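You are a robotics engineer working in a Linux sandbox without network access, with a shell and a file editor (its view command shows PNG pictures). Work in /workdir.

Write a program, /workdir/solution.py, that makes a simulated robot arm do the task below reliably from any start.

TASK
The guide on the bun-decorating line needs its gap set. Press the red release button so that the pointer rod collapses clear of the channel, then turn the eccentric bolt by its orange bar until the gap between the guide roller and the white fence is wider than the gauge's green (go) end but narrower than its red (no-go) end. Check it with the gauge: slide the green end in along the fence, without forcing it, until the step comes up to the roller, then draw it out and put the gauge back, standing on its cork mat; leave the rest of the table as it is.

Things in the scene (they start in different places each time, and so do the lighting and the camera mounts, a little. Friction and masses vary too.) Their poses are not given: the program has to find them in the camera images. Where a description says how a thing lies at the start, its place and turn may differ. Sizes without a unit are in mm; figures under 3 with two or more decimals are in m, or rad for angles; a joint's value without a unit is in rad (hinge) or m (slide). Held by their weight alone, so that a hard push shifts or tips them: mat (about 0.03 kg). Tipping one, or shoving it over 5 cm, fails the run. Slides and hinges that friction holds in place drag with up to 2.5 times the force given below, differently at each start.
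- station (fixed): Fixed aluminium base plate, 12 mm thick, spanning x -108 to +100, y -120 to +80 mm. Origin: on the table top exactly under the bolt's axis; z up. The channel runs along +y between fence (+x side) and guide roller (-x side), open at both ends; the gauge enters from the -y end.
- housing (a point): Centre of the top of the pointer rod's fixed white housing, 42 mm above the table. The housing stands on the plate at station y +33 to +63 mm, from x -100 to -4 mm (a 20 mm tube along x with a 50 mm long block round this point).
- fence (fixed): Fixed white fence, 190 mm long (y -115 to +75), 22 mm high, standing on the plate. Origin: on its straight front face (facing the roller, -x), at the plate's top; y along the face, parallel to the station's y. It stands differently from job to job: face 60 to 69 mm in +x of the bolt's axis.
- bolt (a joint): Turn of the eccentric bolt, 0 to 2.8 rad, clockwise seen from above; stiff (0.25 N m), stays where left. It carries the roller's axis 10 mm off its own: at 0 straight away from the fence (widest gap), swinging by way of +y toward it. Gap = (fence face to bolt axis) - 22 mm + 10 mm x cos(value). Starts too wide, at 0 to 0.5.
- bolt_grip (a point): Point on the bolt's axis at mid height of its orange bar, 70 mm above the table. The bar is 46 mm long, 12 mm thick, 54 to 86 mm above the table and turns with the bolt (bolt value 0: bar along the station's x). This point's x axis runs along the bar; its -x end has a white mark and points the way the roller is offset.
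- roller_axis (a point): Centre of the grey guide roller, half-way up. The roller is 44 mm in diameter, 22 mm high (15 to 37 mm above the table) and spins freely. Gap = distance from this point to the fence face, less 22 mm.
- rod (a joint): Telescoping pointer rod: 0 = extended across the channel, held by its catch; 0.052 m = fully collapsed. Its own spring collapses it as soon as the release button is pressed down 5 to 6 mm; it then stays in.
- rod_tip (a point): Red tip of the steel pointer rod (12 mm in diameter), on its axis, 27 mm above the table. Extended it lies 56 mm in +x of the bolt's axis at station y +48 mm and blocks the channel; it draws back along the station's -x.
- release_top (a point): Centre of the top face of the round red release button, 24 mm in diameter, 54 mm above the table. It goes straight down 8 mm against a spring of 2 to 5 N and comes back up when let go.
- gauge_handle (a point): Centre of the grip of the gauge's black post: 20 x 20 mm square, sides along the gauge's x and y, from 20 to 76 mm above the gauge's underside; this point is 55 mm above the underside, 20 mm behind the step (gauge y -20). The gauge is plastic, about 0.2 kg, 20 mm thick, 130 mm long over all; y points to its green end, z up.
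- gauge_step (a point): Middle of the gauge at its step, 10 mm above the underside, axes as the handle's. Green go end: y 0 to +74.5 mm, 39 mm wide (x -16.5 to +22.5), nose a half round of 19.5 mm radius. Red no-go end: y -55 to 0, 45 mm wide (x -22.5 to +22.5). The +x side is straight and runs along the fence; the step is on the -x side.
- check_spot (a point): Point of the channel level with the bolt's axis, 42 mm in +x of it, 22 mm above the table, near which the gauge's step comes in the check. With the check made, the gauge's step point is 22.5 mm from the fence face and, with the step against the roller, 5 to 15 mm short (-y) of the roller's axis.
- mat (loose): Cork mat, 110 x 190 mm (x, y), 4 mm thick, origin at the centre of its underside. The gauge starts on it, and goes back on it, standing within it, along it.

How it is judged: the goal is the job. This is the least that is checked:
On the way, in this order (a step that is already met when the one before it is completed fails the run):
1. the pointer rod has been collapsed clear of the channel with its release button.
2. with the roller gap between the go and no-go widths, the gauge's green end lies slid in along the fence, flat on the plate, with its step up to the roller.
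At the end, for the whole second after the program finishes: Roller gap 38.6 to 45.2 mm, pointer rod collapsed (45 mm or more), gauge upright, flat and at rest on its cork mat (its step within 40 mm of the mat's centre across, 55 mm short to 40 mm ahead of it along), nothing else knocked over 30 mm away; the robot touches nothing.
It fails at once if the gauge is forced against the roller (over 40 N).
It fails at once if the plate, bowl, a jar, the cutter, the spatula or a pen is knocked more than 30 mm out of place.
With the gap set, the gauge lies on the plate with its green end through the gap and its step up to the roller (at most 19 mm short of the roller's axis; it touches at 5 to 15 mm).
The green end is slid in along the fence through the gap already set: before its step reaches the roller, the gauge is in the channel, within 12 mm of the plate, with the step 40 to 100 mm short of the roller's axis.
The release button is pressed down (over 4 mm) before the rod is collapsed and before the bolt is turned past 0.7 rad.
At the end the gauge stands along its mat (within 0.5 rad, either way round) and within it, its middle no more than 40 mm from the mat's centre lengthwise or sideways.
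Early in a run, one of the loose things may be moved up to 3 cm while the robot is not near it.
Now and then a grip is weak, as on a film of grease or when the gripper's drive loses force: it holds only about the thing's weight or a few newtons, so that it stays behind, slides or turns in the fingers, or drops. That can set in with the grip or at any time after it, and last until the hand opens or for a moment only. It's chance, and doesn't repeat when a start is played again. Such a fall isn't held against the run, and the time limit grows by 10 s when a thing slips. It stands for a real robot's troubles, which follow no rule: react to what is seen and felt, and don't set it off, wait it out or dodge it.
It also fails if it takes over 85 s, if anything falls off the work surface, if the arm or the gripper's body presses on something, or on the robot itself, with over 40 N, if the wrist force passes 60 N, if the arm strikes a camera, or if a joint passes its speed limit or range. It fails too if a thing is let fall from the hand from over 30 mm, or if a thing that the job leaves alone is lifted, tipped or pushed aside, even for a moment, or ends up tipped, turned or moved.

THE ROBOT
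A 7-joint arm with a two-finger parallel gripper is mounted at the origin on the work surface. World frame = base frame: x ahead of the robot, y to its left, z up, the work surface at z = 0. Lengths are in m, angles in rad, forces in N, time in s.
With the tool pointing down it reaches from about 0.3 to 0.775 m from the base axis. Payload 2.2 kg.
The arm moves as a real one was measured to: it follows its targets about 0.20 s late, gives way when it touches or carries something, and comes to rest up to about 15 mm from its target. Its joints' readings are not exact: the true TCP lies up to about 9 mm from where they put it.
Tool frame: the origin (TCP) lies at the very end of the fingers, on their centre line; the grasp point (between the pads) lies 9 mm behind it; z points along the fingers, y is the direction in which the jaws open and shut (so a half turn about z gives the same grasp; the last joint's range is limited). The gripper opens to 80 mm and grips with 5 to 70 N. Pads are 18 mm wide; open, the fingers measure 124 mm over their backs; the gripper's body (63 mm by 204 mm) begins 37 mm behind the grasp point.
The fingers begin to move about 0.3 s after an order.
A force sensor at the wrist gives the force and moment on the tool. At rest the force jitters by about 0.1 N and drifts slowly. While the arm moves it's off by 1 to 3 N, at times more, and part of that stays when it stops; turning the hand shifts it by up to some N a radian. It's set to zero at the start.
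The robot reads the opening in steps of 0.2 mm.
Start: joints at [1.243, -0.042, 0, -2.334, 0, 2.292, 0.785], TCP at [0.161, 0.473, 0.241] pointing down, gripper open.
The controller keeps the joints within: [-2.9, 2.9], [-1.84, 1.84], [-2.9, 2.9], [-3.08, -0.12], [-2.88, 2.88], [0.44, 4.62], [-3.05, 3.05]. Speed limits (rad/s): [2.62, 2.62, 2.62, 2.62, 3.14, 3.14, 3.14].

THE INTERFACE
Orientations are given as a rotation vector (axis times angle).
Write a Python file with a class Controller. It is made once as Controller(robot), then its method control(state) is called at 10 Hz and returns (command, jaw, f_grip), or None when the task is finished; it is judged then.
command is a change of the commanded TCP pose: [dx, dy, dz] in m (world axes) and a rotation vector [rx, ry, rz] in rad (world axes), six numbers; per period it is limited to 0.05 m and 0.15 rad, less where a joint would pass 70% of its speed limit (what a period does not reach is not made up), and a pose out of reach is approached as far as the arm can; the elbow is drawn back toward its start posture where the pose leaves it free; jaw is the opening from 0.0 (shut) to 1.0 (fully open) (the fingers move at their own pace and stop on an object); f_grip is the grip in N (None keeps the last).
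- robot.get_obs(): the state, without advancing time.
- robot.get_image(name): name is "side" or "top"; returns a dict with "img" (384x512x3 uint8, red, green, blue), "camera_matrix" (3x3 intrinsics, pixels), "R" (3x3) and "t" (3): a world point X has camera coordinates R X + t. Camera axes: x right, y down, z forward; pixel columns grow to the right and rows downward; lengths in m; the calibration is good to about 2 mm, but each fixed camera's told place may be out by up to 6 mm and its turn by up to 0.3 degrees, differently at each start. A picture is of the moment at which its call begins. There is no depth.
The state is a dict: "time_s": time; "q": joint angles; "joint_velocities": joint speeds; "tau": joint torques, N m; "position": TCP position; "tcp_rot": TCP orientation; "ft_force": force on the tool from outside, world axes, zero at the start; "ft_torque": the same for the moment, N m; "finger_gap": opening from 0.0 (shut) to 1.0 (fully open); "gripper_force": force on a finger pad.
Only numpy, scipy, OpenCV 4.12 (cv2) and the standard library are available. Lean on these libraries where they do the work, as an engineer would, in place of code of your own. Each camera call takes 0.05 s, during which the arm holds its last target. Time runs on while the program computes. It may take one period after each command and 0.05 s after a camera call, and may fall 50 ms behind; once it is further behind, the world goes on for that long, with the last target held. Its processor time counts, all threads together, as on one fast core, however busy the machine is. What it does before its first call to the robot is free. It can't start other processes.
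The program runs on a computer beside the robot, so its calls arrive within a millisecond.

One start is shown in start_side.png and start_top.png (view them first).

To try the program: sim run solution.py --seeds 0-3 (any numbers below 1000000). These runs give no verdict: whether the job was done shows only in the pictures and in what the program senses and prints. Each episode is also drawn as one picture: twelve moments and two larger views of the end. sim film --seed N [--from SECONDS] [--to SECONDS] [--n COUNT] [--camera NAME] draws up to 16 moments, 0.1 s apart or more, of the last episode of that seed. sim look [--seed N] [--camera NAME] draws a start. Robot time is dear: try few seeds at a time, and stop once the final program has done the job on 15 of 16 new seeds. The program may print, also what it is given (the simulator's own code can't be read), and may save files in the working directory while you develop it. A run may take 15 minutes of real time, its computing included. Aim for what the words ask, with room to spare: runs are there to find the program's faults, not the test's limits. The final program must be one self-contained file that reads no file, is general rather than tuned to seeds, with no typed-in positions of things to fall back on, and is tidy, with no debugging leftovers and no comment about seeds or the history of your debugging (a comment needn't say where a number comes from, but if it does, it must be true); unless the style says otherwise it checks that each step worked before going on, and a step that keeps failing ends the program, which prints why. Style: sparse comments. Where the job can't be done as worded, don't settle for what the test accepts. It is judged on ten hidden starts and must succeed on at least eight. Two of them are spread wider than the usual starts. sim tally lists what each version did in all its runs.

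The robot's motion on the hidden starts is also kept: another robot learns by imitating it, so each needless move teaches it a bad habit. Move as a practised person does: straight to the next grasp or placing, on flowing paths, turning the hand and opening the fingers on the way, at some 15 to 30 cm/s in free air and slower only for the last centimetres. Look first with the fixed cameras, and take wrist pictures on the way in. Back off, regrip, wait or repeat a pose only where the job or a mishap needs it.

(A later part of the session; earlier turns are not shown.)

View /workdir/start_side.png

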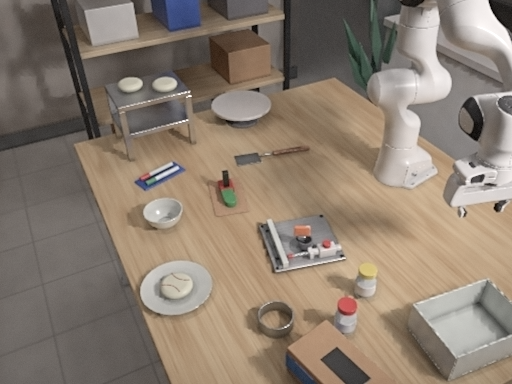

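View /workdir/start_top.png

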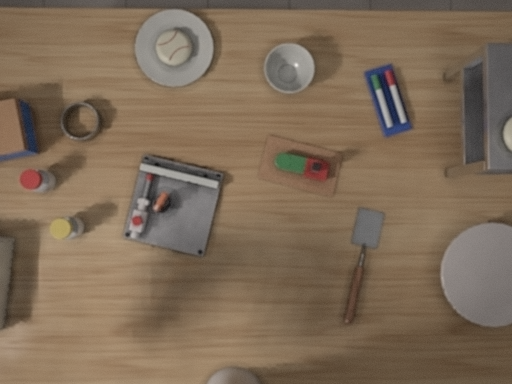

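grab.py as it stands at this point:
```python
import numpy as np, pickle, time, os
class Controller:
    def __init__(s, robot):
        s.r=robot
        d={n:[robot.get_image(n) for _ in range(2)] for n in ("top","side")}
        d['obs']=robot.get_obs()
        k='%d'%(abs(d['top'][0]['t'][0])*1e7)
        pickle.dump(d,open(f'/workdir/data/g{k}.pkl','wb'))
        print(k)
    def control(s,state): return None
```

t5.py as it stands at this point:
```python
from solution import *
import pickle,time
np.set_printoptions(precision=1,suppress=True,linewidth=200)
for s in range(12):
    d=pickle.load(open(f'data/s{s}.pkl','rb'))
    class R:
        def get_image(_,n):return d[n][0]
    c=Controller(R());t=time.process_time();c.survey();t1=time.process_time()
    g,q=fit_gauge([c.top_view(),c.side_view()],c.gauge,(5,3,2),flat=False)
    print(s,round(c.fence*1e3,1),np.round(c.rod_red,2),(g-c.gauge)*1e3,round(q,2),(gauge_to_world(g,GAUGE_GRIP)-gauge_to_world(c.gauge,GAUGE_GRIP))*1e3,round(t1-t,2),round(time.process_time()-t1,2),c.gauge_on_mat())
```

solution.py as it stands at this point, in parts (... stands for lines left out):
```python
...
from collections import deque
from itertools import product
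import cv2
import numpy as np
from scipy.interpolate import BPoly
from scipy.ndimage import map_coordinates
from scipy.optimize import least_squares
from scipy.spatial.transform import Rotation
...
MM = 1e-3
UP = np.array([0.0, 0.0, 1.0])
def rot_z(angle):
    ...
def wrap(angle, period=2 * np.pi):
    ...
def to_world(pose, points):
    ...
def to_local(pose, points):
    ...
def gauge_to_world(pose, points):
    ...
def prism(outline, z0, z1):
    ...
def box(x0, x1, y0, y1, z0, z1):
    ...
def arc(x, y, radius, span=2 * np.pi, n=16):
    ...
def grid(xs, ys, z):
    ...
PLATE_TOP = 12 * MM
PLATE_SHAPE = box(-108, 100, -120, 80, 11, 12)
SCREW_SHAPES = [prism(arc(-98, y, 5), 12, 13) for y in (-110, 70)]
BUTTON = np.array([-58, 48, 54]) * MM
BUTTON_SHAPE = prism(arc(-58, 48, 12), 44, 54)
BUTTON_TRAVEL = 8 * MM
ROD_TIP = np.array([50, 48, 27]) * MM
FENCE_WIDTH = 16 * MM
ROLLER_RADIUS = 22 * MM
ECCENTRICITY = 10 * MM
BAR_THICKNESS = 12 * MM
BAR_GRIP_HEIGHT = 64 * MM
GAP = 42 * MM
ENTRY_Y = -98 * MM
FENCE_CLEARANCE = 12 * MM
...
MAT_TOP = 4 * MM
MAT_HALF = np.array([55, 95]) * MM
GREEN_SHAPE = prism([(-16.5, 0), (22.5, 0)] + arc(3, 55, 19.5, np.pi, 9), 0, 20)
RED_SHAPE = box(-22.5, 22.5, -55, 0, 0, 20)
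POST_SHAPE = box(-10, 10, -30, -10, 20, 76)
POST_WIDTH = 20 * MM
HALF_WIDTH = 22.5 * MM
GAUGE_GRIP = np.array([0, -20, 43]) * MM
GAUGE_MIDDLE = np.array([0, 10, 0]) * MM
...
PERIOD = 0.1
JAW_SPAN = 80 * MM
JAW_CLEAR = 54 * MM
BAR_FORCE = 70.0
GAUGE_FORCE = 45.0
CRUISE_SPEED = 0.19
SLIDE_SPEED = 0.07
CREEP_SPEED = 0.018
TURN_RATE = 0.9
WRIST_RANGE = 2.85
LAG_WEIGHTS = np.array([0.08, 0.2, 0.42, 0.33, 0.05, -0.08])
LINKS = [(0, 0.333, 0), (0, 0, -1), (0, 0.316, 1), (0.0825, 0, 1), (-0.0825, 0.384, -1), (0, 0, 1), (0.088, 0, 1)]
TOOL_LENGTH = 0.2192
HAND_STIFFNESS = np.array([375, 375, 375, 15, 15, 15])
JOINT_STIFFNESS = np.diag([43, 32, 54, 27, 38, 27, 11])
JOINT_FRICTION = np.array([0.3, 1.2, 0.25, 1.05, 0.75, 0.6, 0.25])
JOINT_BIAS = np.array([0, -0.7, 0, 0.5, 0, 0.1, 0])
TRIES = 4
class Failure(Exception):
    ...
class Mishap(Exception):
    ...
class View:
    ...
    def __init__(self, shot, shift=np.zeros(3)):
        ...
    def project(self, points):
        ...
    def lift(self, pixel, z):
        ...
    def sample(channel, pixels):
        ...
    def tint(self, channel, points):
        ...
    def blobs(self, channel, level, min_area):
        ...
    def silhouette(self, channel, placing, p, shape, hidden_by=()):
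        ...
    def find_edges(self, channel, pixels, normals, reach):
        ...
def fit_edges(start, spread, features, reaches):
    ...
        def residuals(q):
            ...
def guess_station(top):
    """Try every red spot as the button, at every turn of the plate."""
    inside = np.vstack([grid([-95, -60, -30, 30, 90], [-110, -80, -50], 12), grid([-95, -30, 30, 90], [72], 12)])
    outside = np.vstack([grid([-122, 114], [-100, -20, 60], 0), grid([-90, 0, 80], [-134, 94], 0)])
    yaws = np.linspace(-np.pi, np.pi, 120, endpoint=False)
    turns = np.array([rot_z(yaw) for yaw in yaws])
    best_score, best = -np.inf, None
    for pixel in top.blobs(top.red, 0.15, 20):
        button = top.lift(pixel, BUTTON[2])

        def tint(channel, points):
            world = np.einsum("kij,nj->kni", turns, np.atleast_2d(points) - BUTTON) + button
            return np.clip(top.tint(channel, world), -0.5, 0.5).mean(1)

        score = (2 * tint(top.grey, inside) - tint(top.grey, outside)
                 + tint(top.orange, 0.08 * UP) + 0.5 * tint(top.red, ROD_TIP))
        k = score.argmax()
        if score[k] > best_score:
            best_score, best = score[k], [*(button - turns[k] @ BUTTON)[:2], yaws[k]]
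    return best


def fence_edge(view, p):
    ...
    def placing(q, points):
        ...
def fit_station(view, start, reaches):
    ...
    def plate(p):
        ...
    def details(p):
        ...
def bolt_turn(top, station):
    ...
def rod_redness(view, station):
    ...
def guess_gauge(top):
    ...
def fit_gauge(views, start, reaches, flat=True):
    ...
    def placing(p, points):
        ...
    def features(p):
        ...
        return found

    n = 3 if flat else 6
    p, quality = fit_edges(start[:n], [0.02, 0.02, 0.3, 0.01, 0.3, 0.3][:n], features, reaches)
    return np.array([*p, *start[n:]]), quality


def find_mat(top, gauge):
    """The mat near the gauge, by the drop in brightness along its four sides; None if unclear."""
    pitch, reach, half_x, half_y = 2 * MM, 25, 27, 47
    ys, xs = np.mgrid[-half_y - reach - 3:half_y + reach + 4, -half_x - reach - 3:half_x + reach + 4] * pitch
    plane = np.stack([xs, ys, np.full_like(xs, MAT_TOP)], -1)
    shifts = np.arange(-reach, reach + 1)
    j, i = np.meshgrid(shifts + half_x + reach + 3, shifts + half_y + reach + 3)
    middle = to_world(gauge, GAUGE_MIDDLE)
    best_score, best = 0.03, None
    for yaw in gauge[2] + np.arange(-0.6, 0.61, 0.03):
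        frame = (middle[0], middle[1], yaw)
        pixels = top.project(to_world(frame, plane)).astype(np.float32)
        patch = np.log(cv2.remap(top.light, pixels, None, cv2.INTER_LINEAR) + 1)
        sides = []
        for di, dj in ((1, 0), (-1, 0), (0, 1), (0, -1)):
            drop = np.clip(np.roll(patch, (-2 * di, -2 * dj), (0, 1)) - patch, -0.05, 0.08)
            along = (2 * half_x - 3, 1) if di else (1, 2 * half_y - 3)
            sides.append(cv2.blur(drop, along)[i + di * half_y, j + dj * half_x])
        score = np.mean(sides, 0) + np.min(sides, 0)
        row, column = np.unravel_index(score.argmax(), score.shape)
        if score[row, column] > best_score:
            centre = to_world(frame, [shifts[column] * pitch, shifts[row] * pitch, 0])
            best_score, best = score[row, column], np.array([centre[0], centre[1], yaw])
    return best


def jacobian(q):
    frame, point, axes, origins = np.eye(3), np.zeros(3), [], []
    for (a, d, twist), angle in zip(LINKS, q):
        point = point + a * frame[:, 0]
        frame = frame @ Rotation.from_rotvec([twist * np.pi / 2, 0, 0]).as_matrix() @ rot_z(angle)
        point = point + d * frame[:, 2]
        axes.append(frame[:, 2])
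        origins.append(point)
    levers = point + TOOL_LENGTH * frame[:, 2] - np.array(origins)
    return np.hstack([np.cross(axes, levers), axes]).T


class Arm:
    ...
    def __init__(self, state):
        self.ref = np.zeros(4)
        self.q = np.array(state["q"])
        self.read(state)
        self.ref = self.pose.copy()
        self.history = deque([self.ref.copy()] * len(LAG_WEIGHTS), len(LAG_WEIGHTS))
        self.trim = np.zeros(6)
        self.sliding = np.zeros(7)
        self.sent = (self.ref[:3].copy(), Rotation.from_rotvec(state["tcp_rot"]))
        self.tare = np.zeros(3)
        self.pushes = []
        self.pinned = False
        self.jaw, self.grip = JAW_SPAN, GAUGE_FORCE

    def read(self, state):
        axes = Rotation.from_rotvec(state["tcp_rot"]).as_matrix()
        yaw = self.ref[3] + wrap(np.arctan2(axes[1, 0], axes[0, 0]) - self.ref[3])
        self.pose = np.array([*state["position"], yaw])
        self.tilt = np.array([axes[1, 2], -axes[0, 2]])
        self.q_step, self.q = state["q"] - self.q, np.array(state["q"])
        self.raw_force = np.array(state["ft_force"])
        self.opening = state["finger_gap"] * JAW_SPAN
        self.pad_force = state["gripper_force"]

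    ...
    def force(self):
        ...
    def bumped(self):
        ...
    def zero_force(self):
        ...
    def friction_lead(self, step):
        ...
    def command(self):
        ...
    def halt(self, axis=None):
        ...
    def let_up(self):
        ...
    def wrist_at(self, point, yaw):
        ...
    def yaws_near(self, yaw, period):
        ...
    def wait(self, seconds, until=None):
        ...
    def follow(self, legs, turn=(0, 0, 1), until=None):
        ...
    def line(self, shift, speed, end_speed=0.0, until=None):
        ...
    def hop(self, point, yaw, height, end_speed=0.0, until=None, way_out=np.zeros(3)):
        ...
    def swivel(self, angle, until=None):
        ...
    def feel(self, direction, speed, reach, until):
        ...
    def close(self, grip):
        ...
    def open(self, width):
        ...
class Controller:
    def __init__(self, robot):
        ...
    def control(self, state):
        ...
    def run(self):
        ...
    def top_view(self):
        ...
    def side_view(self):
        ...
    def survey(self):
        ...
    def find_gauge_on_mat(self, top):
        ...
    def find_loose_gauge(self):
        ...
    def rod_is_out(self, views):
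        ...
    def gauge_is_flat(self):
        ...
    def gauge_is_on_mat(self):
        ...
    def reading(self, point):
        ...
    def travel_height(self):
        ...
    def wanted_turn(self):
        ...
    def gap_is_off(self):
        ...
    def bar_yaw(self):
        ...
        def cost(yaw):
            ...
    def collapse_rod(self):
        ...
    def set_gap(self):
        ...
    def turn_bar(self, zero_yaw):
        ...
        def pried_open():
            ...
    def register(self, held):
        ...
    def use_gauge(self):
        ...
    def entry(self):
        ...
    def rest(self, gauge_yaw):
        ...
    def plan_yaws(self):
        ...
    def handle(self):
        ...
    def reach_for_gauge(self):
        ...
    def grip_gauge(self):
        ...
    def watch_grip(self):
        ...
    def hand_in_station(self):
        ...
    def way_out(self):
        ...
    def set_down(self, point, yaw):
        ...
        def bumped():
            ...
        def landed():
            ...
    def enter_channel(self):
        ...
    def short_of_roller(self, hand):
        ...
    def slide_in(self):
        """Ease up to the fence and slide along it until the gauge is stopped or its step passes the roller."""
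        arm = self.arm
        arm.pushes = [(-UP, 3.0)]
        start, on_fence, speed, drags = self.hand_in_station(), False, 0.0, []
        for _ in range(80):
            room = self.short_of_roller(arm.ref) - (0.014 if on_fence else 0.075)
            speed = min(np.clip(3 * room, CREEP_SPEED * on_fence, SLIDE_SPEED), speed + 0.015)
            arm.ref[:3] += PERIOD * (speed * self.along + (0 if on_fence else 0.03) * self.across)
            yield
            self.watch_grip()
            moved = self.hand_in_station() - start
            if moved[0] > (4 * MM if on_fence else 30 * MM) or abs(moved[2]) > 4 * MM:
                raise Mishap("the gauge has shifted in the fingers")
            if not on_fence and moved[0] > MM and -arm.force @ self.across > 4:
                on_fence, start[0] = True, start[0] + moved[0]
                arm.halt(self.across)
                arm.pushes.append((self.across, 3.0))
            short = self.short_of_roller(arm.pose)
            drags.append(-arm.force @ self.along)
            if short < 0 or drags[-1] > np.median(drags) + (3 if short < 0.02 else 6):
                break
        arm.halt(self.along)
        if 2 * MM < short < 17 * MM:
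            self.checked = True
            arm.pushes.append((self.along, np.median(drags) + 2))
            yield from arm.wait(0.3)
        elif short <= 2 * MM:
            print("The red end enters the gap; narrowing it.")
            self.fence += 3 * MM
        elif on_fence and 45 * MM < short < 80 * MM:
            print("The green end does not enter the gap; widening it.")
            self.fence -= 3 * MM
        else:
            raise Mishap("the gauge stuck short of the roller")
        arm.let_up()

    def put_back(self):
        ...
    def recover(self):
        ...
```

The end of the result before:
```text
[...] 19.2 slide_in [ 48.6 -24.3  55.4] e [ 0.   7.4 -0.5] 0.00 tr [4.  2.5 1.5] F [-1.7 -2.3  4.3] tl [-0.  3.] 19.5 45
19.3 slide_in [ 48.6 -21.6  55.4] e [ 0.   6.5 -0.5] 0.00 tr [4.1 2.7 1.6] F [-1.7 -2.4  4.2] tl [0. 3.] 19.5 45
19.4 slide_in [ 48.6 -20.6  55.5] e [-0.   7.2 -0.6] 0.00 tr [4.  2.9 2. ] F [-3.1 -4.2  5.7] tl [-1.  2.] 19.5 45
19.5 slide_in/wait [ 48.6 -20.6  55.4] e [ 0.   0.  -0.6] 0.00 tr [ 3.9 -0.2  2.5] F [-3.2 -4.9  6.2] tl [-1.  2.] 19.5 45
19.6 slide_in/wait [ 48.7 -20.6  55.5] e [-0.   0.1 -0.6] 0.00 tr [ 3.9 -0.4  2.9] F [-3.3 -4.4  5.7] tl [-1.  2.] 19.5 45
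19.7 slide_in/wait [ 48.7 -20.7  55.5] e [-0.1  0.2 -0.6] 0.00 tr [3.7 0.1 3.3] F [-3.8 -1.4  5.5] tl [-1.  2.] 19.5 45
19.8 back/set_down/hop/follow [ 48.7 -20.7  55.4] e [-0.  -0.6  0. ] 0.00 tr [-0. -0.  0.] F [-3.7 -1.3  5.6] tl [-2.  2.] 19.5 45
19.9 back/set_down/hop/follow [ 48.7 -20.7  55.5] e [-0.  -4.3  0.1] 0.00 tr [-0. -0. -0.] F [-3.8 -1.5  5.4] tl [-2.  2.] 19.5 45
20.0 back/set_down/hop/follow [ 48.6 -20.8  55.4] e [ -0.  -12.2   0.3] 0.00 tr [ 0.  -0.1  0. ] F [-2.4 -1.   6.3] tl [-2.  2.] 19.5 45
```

```bash
cd /workdir; sim run grab.py --seeds 100-129 | grep -v peaks > grab.log; python3 - <<'E'
import re,os
t=open('grab.log').read()
for s,k in re.findall(r'seed (\d+).*?printed:\s+(\d+)',t,re.S): os.rename(f'data/g{k}.pkl',f'data/s{s}.pkl')
E
cat > t6.py <<'E'
from solution import *
import pickle,time
np.set_printoptions(precision=2,suppress=True,linewidth=200)
tiles=[]
def tile(shot,G,m):
    top=View(shot);im=cv2.resize(shot['img'][...,::-1],None,fx=2,fy=2,interpolation=cv2.INTER_CUBIC)
    for p in top.project(to_world(m,grid([-55,55],[-95,95],4))): cv2.circle(im,tuple(((p+.5)*2).astype(int).tolist()),2,(255,255,0),-1)
    u,v=(top.project([*m[:2],0])*2).astype(int);im=cv2.copyMakeBorder(im,99,99,199,199,0);tiles.append(im[v+99-85:v+99+85,u+199-125:u+199+125])
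for s in list(range(100,130))+[9,2]:
    d=pickle.load(open(f'data/s{s}.pkl','rb'));cs=[]
    for k in (0,1):
        class R:
            def get_image(_,n):return d[n][k]
        c=Controller(R());c.survey();cs.append(c)
    top,side=View(d['top'][1]),View(d['side'][1])
    p,q=fit_station(top,guess_station(top),(4,2));ps,qs=fit_station(side,p,(7,4,2))
    print(s,c.station,'f %.1f %.1f'%(p[3]*1e3,ps[3]*1e3),'q %.2f %.2f'%(q,qs),'v %.2f'%c.turn,np.array(c.rod_red),c.gauge[:3],'gq %.2f'%fit_gauge([top],c.gauge,(2,))[1],to_local(c.mat,to_world(c.gauge,GAUGE_MIDDLE))[:2]*1e3,(cs[0].mat-c.mat)*1e3)
    tile(d['top'][1],c.gauge,c.mat)
D=pickle.load(open('logs/s21.pkl','rb'))
for i,n,x in D['shots']:
    if n=='top' and len(tiles)<36: r=D['log'][i];tile(x,r['gauge'],r['mat'])
cv2.imwrite('rect.png',np.vstack([np.hstack(tiles[i*6:i*6+6]) for i in range(6)]))
E
python3 t6.py
```

View /workdir/rect.png

```text
100 [ 0.5   0.1  -0.23] f 67.7 66.8 q 0.85 0.86 v 0.49 [0.38 0.38] [ 0.5  -0.21 -0.27] gq 0.98 [ 14. -12.] [ -0.97   2.67 -29.68]
101 [0.46 0.14 0.04] f 62.5 62.8 q 0.92 0.91 v 0.18 [0.51 0.36] [ 0.51 -0.26  3.11] gq 0.98 [-14.   0.] [-0.01  0.24 -3.46]
102 [ 0.49  0.08 -0.1 ] f 65.9 65.2 q 0.90 0.84 v 0.45 [0.4  0.27] [ 0.67 -0.19  0.07] gq 0.96 [10.  0.] [ 0.04 -0.04 -0.28]
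103 [0.49 0.22 0.18] f 67.7 67.0 q 0.94 0.87 v 0.07 [0.42 0.46] [ 0.54 -0.21  0.03] gq 0.98 [-14.   4.] [ 0.04 -0.   -2.37]
104 [ 0.53  0.14 -0.19] f 62.9 63.6 q 0.87 0.79 v 0.14 [0.52 0.34] [ 0.51 -0.21  0.02] gq 0.99 [8. 4.] [ 0.01  0.06 -0.74]
105 [ 0.58  0.18 -0.  ] f 63.2 63.6 q 0.92 0.89 v 0.17 [0.54 0.4 ] [ 0.47 -0.3  -2.81] gq 0.98 [-8. -0.] [  1.99   0.5  -29.48]
106 [ 0.48  0.14 -0.02] f 68.0 67.5 q 0.97 0.89 v 0.30 [0.42 0.42] [ 0.42 -0.17 -0.25] gq 0.99 [ 14. -22.] [  10.59   -5.83 -182.2 ]
107 [0.47 0.1  0.11] f 63.7 63.5 q 0.95 0.90 v 0.10 [0.46 0.31] [ 0.39 -0.19 -0.02] gq 0.98 [-16. -10.] [-0.03  0.25  1.45]
108 [ 0.54  0.21 -0.08] f 61.7 62.6 q 0.85 0.93 v 0.10 [0.38 0.41] [ 0.61 -0.18 -0.06] gq 0.99 [-18. -16.] [-0.74 -1.47 29.49]
109 [ 0.4   0.18 -0.08] f 64.7 65.2 q 0.87 0.93 v 0.50 [0.5  0.41] [ 0.54 -0.12 -0.01] gq 0.97 [-20.  16.] [0.05 0.08 2.09]
110 [0.45 0.12 0.  ] f 61.8 63.1 q 0.94 0.85 v 0.21 [0.51 0.35] [ 0.39 -0.14 -0.1 ] gq 1.00 [-14.   2.] [ 0.01 -0.12  0.6 ]
111 [0.46 0.16 0.07] f 66.6 65.2 q 0.94 0.89 v 0.14 [0.5  0.45] [ 0.47 -0.26  0.25] gq 1.00 [-14.  -2.] [0.15 0.13 0.51]
112 [ 0.54  0.12 -0.24] f 60.9 60.5 q 0.89 0.84 v 0.08 [0.51 0.36] [ 0.43 -0.16  0.24] gq 0.98 [ 8. 10.] [ 0.25 -0.28 25.3 ]
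113 [0.47 0.2  0.05] f 64.0 64.5 q 0.90 0.89 v 0.33 [0.43 0.45] [ 0.57 -0.25  0.13] gq 0.99 [-32. -10.] [-0.06  0.02  1.26]
114 [0.58 0.07 0.1 ] f 66.1 65.5 q 0.85 0.87 v 0.38 [0.49 0.42] [ 0.53 -0.29 -0.53] gq 0.99 [4. 0.] [0.11 0.06 3.18]
115 [0.59 0.17 0.16] f 60.7 61.0 q 0.83 0.93 v 0.24 [0.46 0.34] [ 0.41 -0.22 -0.14] gq 0.99 [ -2. -10.] [-0.33  0.13 28.2 ]
116 [0.57 0.12 0.22] f 64.1 63.9 q 0.87 0.92 v 0.44 [0.42 0.44] [ 0.55 -0.21 -0.25] gq 0.97 [26. -0.] [ -1.94  -1.11 -31.5 ]
117 [ 0.53  0.1  -0.07] f 64.4 63.5 q 0.93 0.91 v 0.30 [0.47 0.29] [ 0.41 -0.2  -0.33] gq 0.99 [ -8. -14.] [-0.01  0.01  1.39]
118 [ 0.44  0.28 -0.14] f 64.3 64.7 q 0.83 0.86 v 0.21 [0.46 0.41] [ 0.37 -0.27  0.42] gq 0.99 [-6. 12.] [  8.2   24.55 268.53]
119 [ 0.59  0.25 -0.18] f 66.4 64.6 q 0.85 0.95 v 0.02 [0.48 0.45] [ 0.49 -0.11  0.19] gq 0.99 [-8.  2.] [ 0.02 -0.14  0.6 ]
120 [0.57 0.15 0.08] f 64.7 65.0 q 0.87 0.93 v 0.24 [0.5 0.4] [ 0.62 -0.15 -3.03] gq 0.99 [12. 20.] [-0.01 -0.18  0.56]
121 [0.42 0.21 0.04] f 65.1 65.0 q 0.94 0.90 v 0.33 [0.45 0.43] [ 0.54 -0.36  0.14] gq 0.95 [12. -4.] [-0.05 -0.06 -2.73]
122 [ 0.53  0.09 -0.15] f 66.9 66.3 q 0.91 0.91 v 0.11 [0.36 0.33] [ 0.53 -0.22  0.08] gq 0.98 [26. -8.] [ 0.02  0.06 -1.73]
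123 [ 0.62  0.03 -0.16] f 62.4 61.3 q 0.89 0.92 v 0.43 [0.6 0.5] [ 0.47 -0.22  2.72] gq 0.98 [-8. 24.] [-0.65 -0.17 28.39]
124 [0.52 0.25 0.12] f 63.9 65.5 q 0.81 0.91 v 0.30 [0.39 0.34] [ 0.44 -0.34 -0.2 ] gq 0.98 [16. -8.] [ 0.04  0.08 -0.97]
125 [ 0.42  0.23 -0.16] f 59.9 61.5 q 0.83 0.92 v 0.13 [0.31 0.36] [ 0.56 -0.22 -2.98] gq 0.93 [-24.  12.] [  -5.33    9.62 -298.9 ]
126 [0.45 0.18 0.24] f 61.3 61.2 q 0.86 0.84 v 0.03 [0.5  0.35] [ 0.57 -0.2  -3.1 ] gq 0.94 [-30. -16.] [-0.15 -1.99  1.37]
127 [ 0.58 -0.02  0.2 ] f 63.2 62.8 q 0.90 0.88 v 0.30 [0.51 0.41] [ 0.49 -0.37 -0.24] gq 0.97 [16. -4.] [ 0.01  0.1  -3.16]
128 [ 0.56  0.17 -0.04] f 61.2 59.5 q 0.84 0.93 v 0.46 [0.52 0.35] [ 0.54 -0.13 -0.16] gq 0.97 [12.  4.] [-0.02 -0.02 -1.62]
129 [0.58 0.1  0.2 ] f 66.8 66.1 q 0.98 0.82 v 0.38 [0.49 0.31] [ 0.59 -0.24  0.5 ] gq 0.98 [ -8. -14.] [-0.06  0.14  1.22]
9 [0.5  0.08 0.13] f 67.0 65.4 q 0.82 0.93 v 0.14 [0.44 0.33] [ 0.5  -0.29 -0.17] gq 0.99 [-16.  16.] [ -0.04   1.47 -29.36]
2 [ 0.5  0.1 -0.2] f 65.5 64.6 q 0.90 0.92 v 0.47 [0.43 0.32] [ 0.48 -0.23 -0.17] gq 0.99 [-2.  8.] [1.22 6.03 2.8 ]
```

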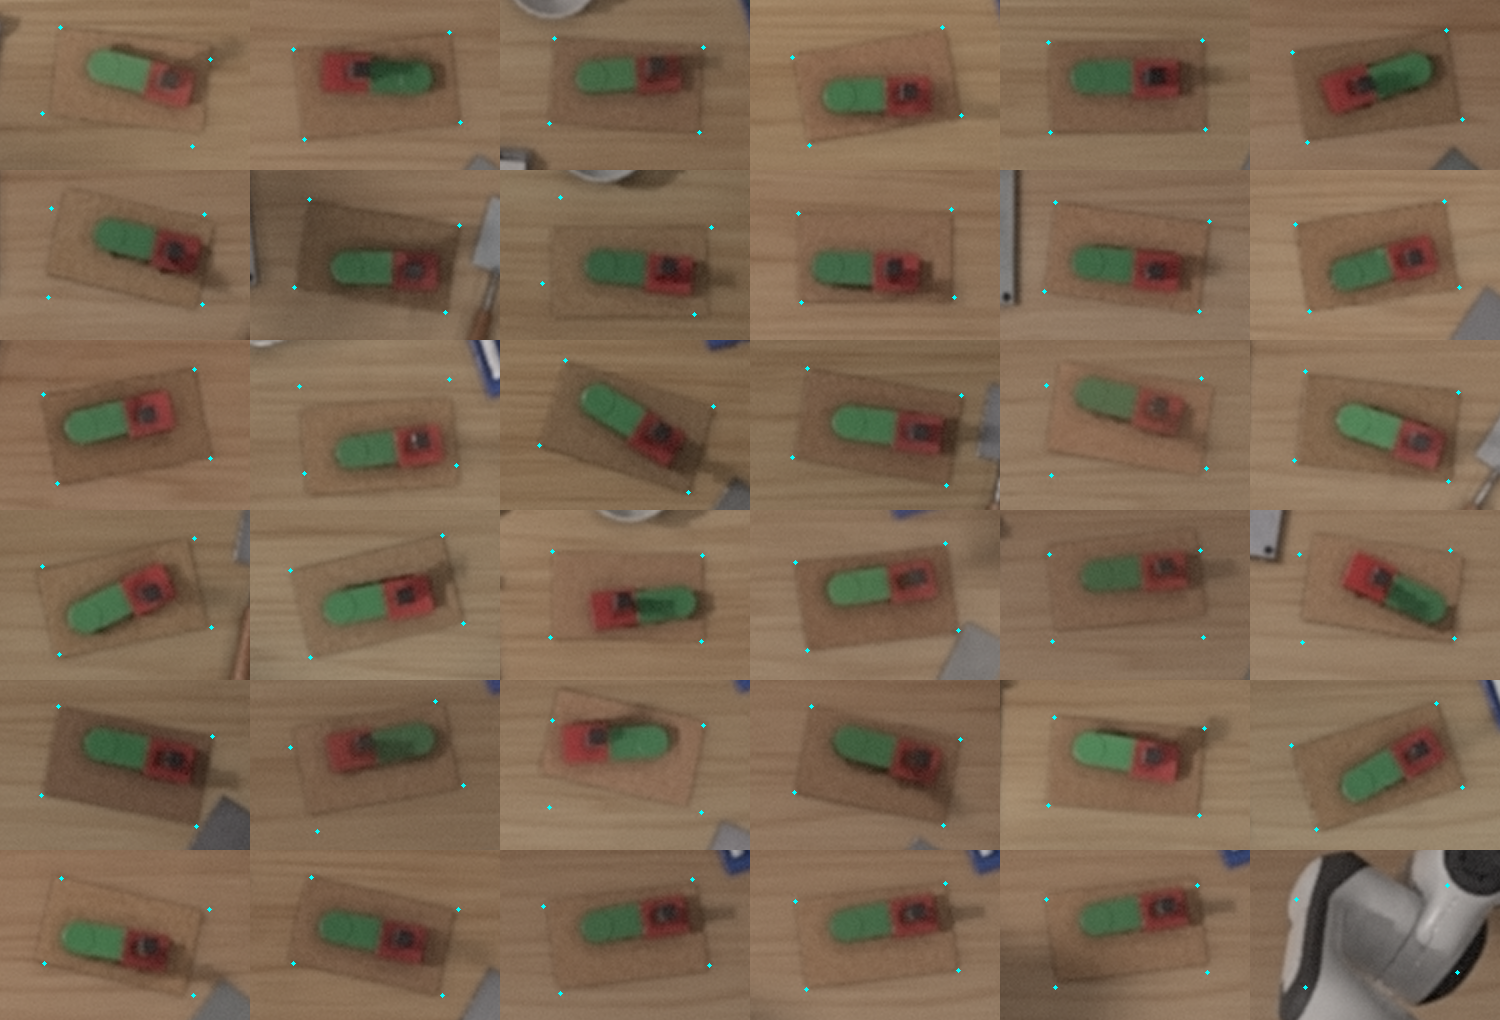

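```bash
cd /workdir; python3 - <<'E'
t=open('solution.py').read()
def rep(a,b):
    global t
    assert t.count(a)==1,(t.count(a),a)
    t=t.replace(a,b)
def between(a,b,new):
    global t
    i=t.index(a);j=t.index(b,i) if b else len(t)
    t=t[:i]+new+t[j:]
between("def find_mat","def jacobian",'''def find_mat(top, gauge):
    """The mat under the gauge, by the thin dark line along its four sides; None if unclear."""
    pitch, reach, half_x, half_y = 2 * MM, 20, 27, 47
    ys, xs = np.mgrid[-half_y - reach - 3:half_y + reach + 4, -half_x - reach - 3:half_x + reach + 4] * pitch
    plane = np.stack([xs, ys, np.full_like(xs, MAT_TOP)], -1)
    shifts = np.arange(-reach, reach + 1)
    j, i = np.meshgrid(shifts + half_x + reach + 3, shifts + half_y + reach + 3)
    light = np.log(top.light + 1)
    usable = np.ones_like(light)
    outline = top.project(gauge_to_world(gauge, box(-31, 31, -63, 81, 0, 20)))
    cv2.fillConvexPoly(usable, cv2.convexHull(outline.round().astype(np.int32)), 0)
    middle = to_world(gauge, GAUGE_MIDDLE)
    best_score, best = 0.01, None
    for yaw in gauge[2] + np.arange(-0.5, 0.51, 0.02):
        frame = (middle[0], middle[1], yaw)
        pixels = top.project(to_world(frame, plane)).astype(np.float32)
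        patch, mask = (cv2.remap(image, pixels, None, cv2.INTER_LINEAR) for image in (light, usable))
        sides = []
        for di, dj in ((1, 0), (0, 1)):
            beside = sum(np.roll(patch, (k * di, k * dj), (0, 1)) for k in (-2, 2)) / 2
            along = (2 * half_x - 3, 1) if di else (1, 2 * half_y - 3)
            line = cv2.blur(np.clip(beside - patch, -0.04, 0.04) * mask, along)
            sides += [line[i + k * di * half_y, j + k * dj * half_x] for k in (-1, 1)]
        score = np.mean(sides, 0) + 0.5 * np.min(sides, 0)
        row, column = np.unravel_index(score.argmax(), score.shape)
        if score[row, column] > best_score:
            centre = to_world(frame, [shifts[column] * pitch, shifts[row] * pitch, 0])
            best_score, best = score[row, column], np.array([centre[0], centre[1], yaw])
    return best


''')
rep("moved[0] > MM and -arm.force @ self.across > 4:","moved[0] > MM and arm.step[:3] @ self.across < 1.2 * MM and -arm.force @ self.across > 4:")
rep("""        self.pose = np.array([*state["position"], yaw])
""","""        pose = np.array([*state["position"], yaw])
        self.step, self.pose = pose - self.pose, pose
""")
rep("        self.ref = np.zeros(4)\n","        self.ref = self.pose = np.zeros(4)\n")
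open('solution.py','w').write(t)
E
sed 's/^    return best$/    print("score",round(best_score,3),end=" ") if "row" in dir() else 0; return best/' solution.py > soldbg.py; sed 's/from solution/from soldbg/' t6.py > t7.py; python3 t7.py | sed 's/\[.*gq//'
```

View /workdir/rect.png

```text
score 0.03 score 0.027 100  0.98 [  4. -10.] [-0.02 -0.1   0.32]
score 0.033 score 0.031 101  0.98 [-14.   0.] [ -0.05   0.51 -23.46]
score 0.037 score 0.037 102  0.96 [10.  2.] [ 0.04 -0.04 -0.28]
score 0.033 score 0.035 103  0.98 [-14.   4.] [ -0.26   1.69 -22.37]
score 0.039 score 0.039 104  0.99 [8. 4.] [ 0.09 -0.1  19.26]
score 0.045 score 0.045 105  0.98 [-8. -0.] [  0.01   0.18 -19.48]
score 0.045 score 0.04 106  0.99 [  6. -16.] [ 0.02  0.11 -2.2 ]
score 0.043 score 0.043 107  0.98 [-16. -10.] [-0.03  0.25  1.45]
score 0.032 score 0.036 108  0.99 [ -0. -10.] [-0.06 -0.09 -0.51]
score 0.034 score 0.032 109  0.97 [-18.  16.] [ -0.28   1.7  -17.91]
score 0.04 score 0.038 110  1.00 [-14.   2.] [ 0.09  0.16 20.6 ]
score 0.047 score 0.047 111  1.00 [-14.  -2.] [0.15 0.13 0.51]
score 0.044 score 0.046 112  0.98 [ 8. 10.] [-0.09 -0.1  -4.7 ]
score 0.035 score 0.036 113  0.99 [ -6. -10.] [-0.06 -0.02  1.26]
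score 0.033 score 0.03 114  0.99 [4. 0.] [ -1.05  -3.68 -16.82]
score 0.032 score 0.032 115  0.99 [ -2. -10.] [  0.14  -0.06 -21.8 ]
score 0.033 score 0.033 116  0.97 [14.  8.] [-1.88  0.45 -1.5 ]
score 0.032 score 0.032 117  0.99 [ -8. -14.] [  0.25  -0.18 -18.61]
score 0.033 score 0.031 118  0.99 [-4.  6.] [ 0.01 -0.01 -1.47]
score 0.047 score 0.046 119  0.99 [-8.  2.] [ 0.02 -0.14  0.6 ]
score 0.034 score 0.032 120  0.99 [12. 20.] [-0.01 -0.18  0.56]
score 0.042 score 0.042 121  0.95 [14. -4.] [-0.1  -0.34 17.27]
score 0.032 score 0.036 122  0.98 [  4. -10.] [ 0.03  0.02 -1.73]
score 0.033 score 0.035 123  0.98 [ 0. 16.] [-0.27  0.13 18.39]
score 0.046 score 0.044 124  0.98 [16. -6.] [ 0.04  0.08 -0.97]
score 0.032 score 0.032 125  0.93 [-14.   8.] [ 0.04 -0.07  1.1 ]
score 0.032 score 0.029 126  0.94 [ -4. -12.] [-0.06  0.04  1.37]
score 0.04 score 0.038 127  0.97 [14. -4.] [-1.95  0.51 -3.16]
score 0.034 score 0.034 128  0.97 [12.  4.] [ 0.14  1.98 -1.62]
score 0.032 score 0.033 129  0.98 [ -8. -14.] [ 0.23 -1.7  21.22]
score 0.036 score 0.033 9  0.99 [-16.   4.] [ 0.02 -0.12  0.64]
score 0.04 score 0.036 2  0.99 [-2.  0.] [0.04 0.15 2.8 ]
```

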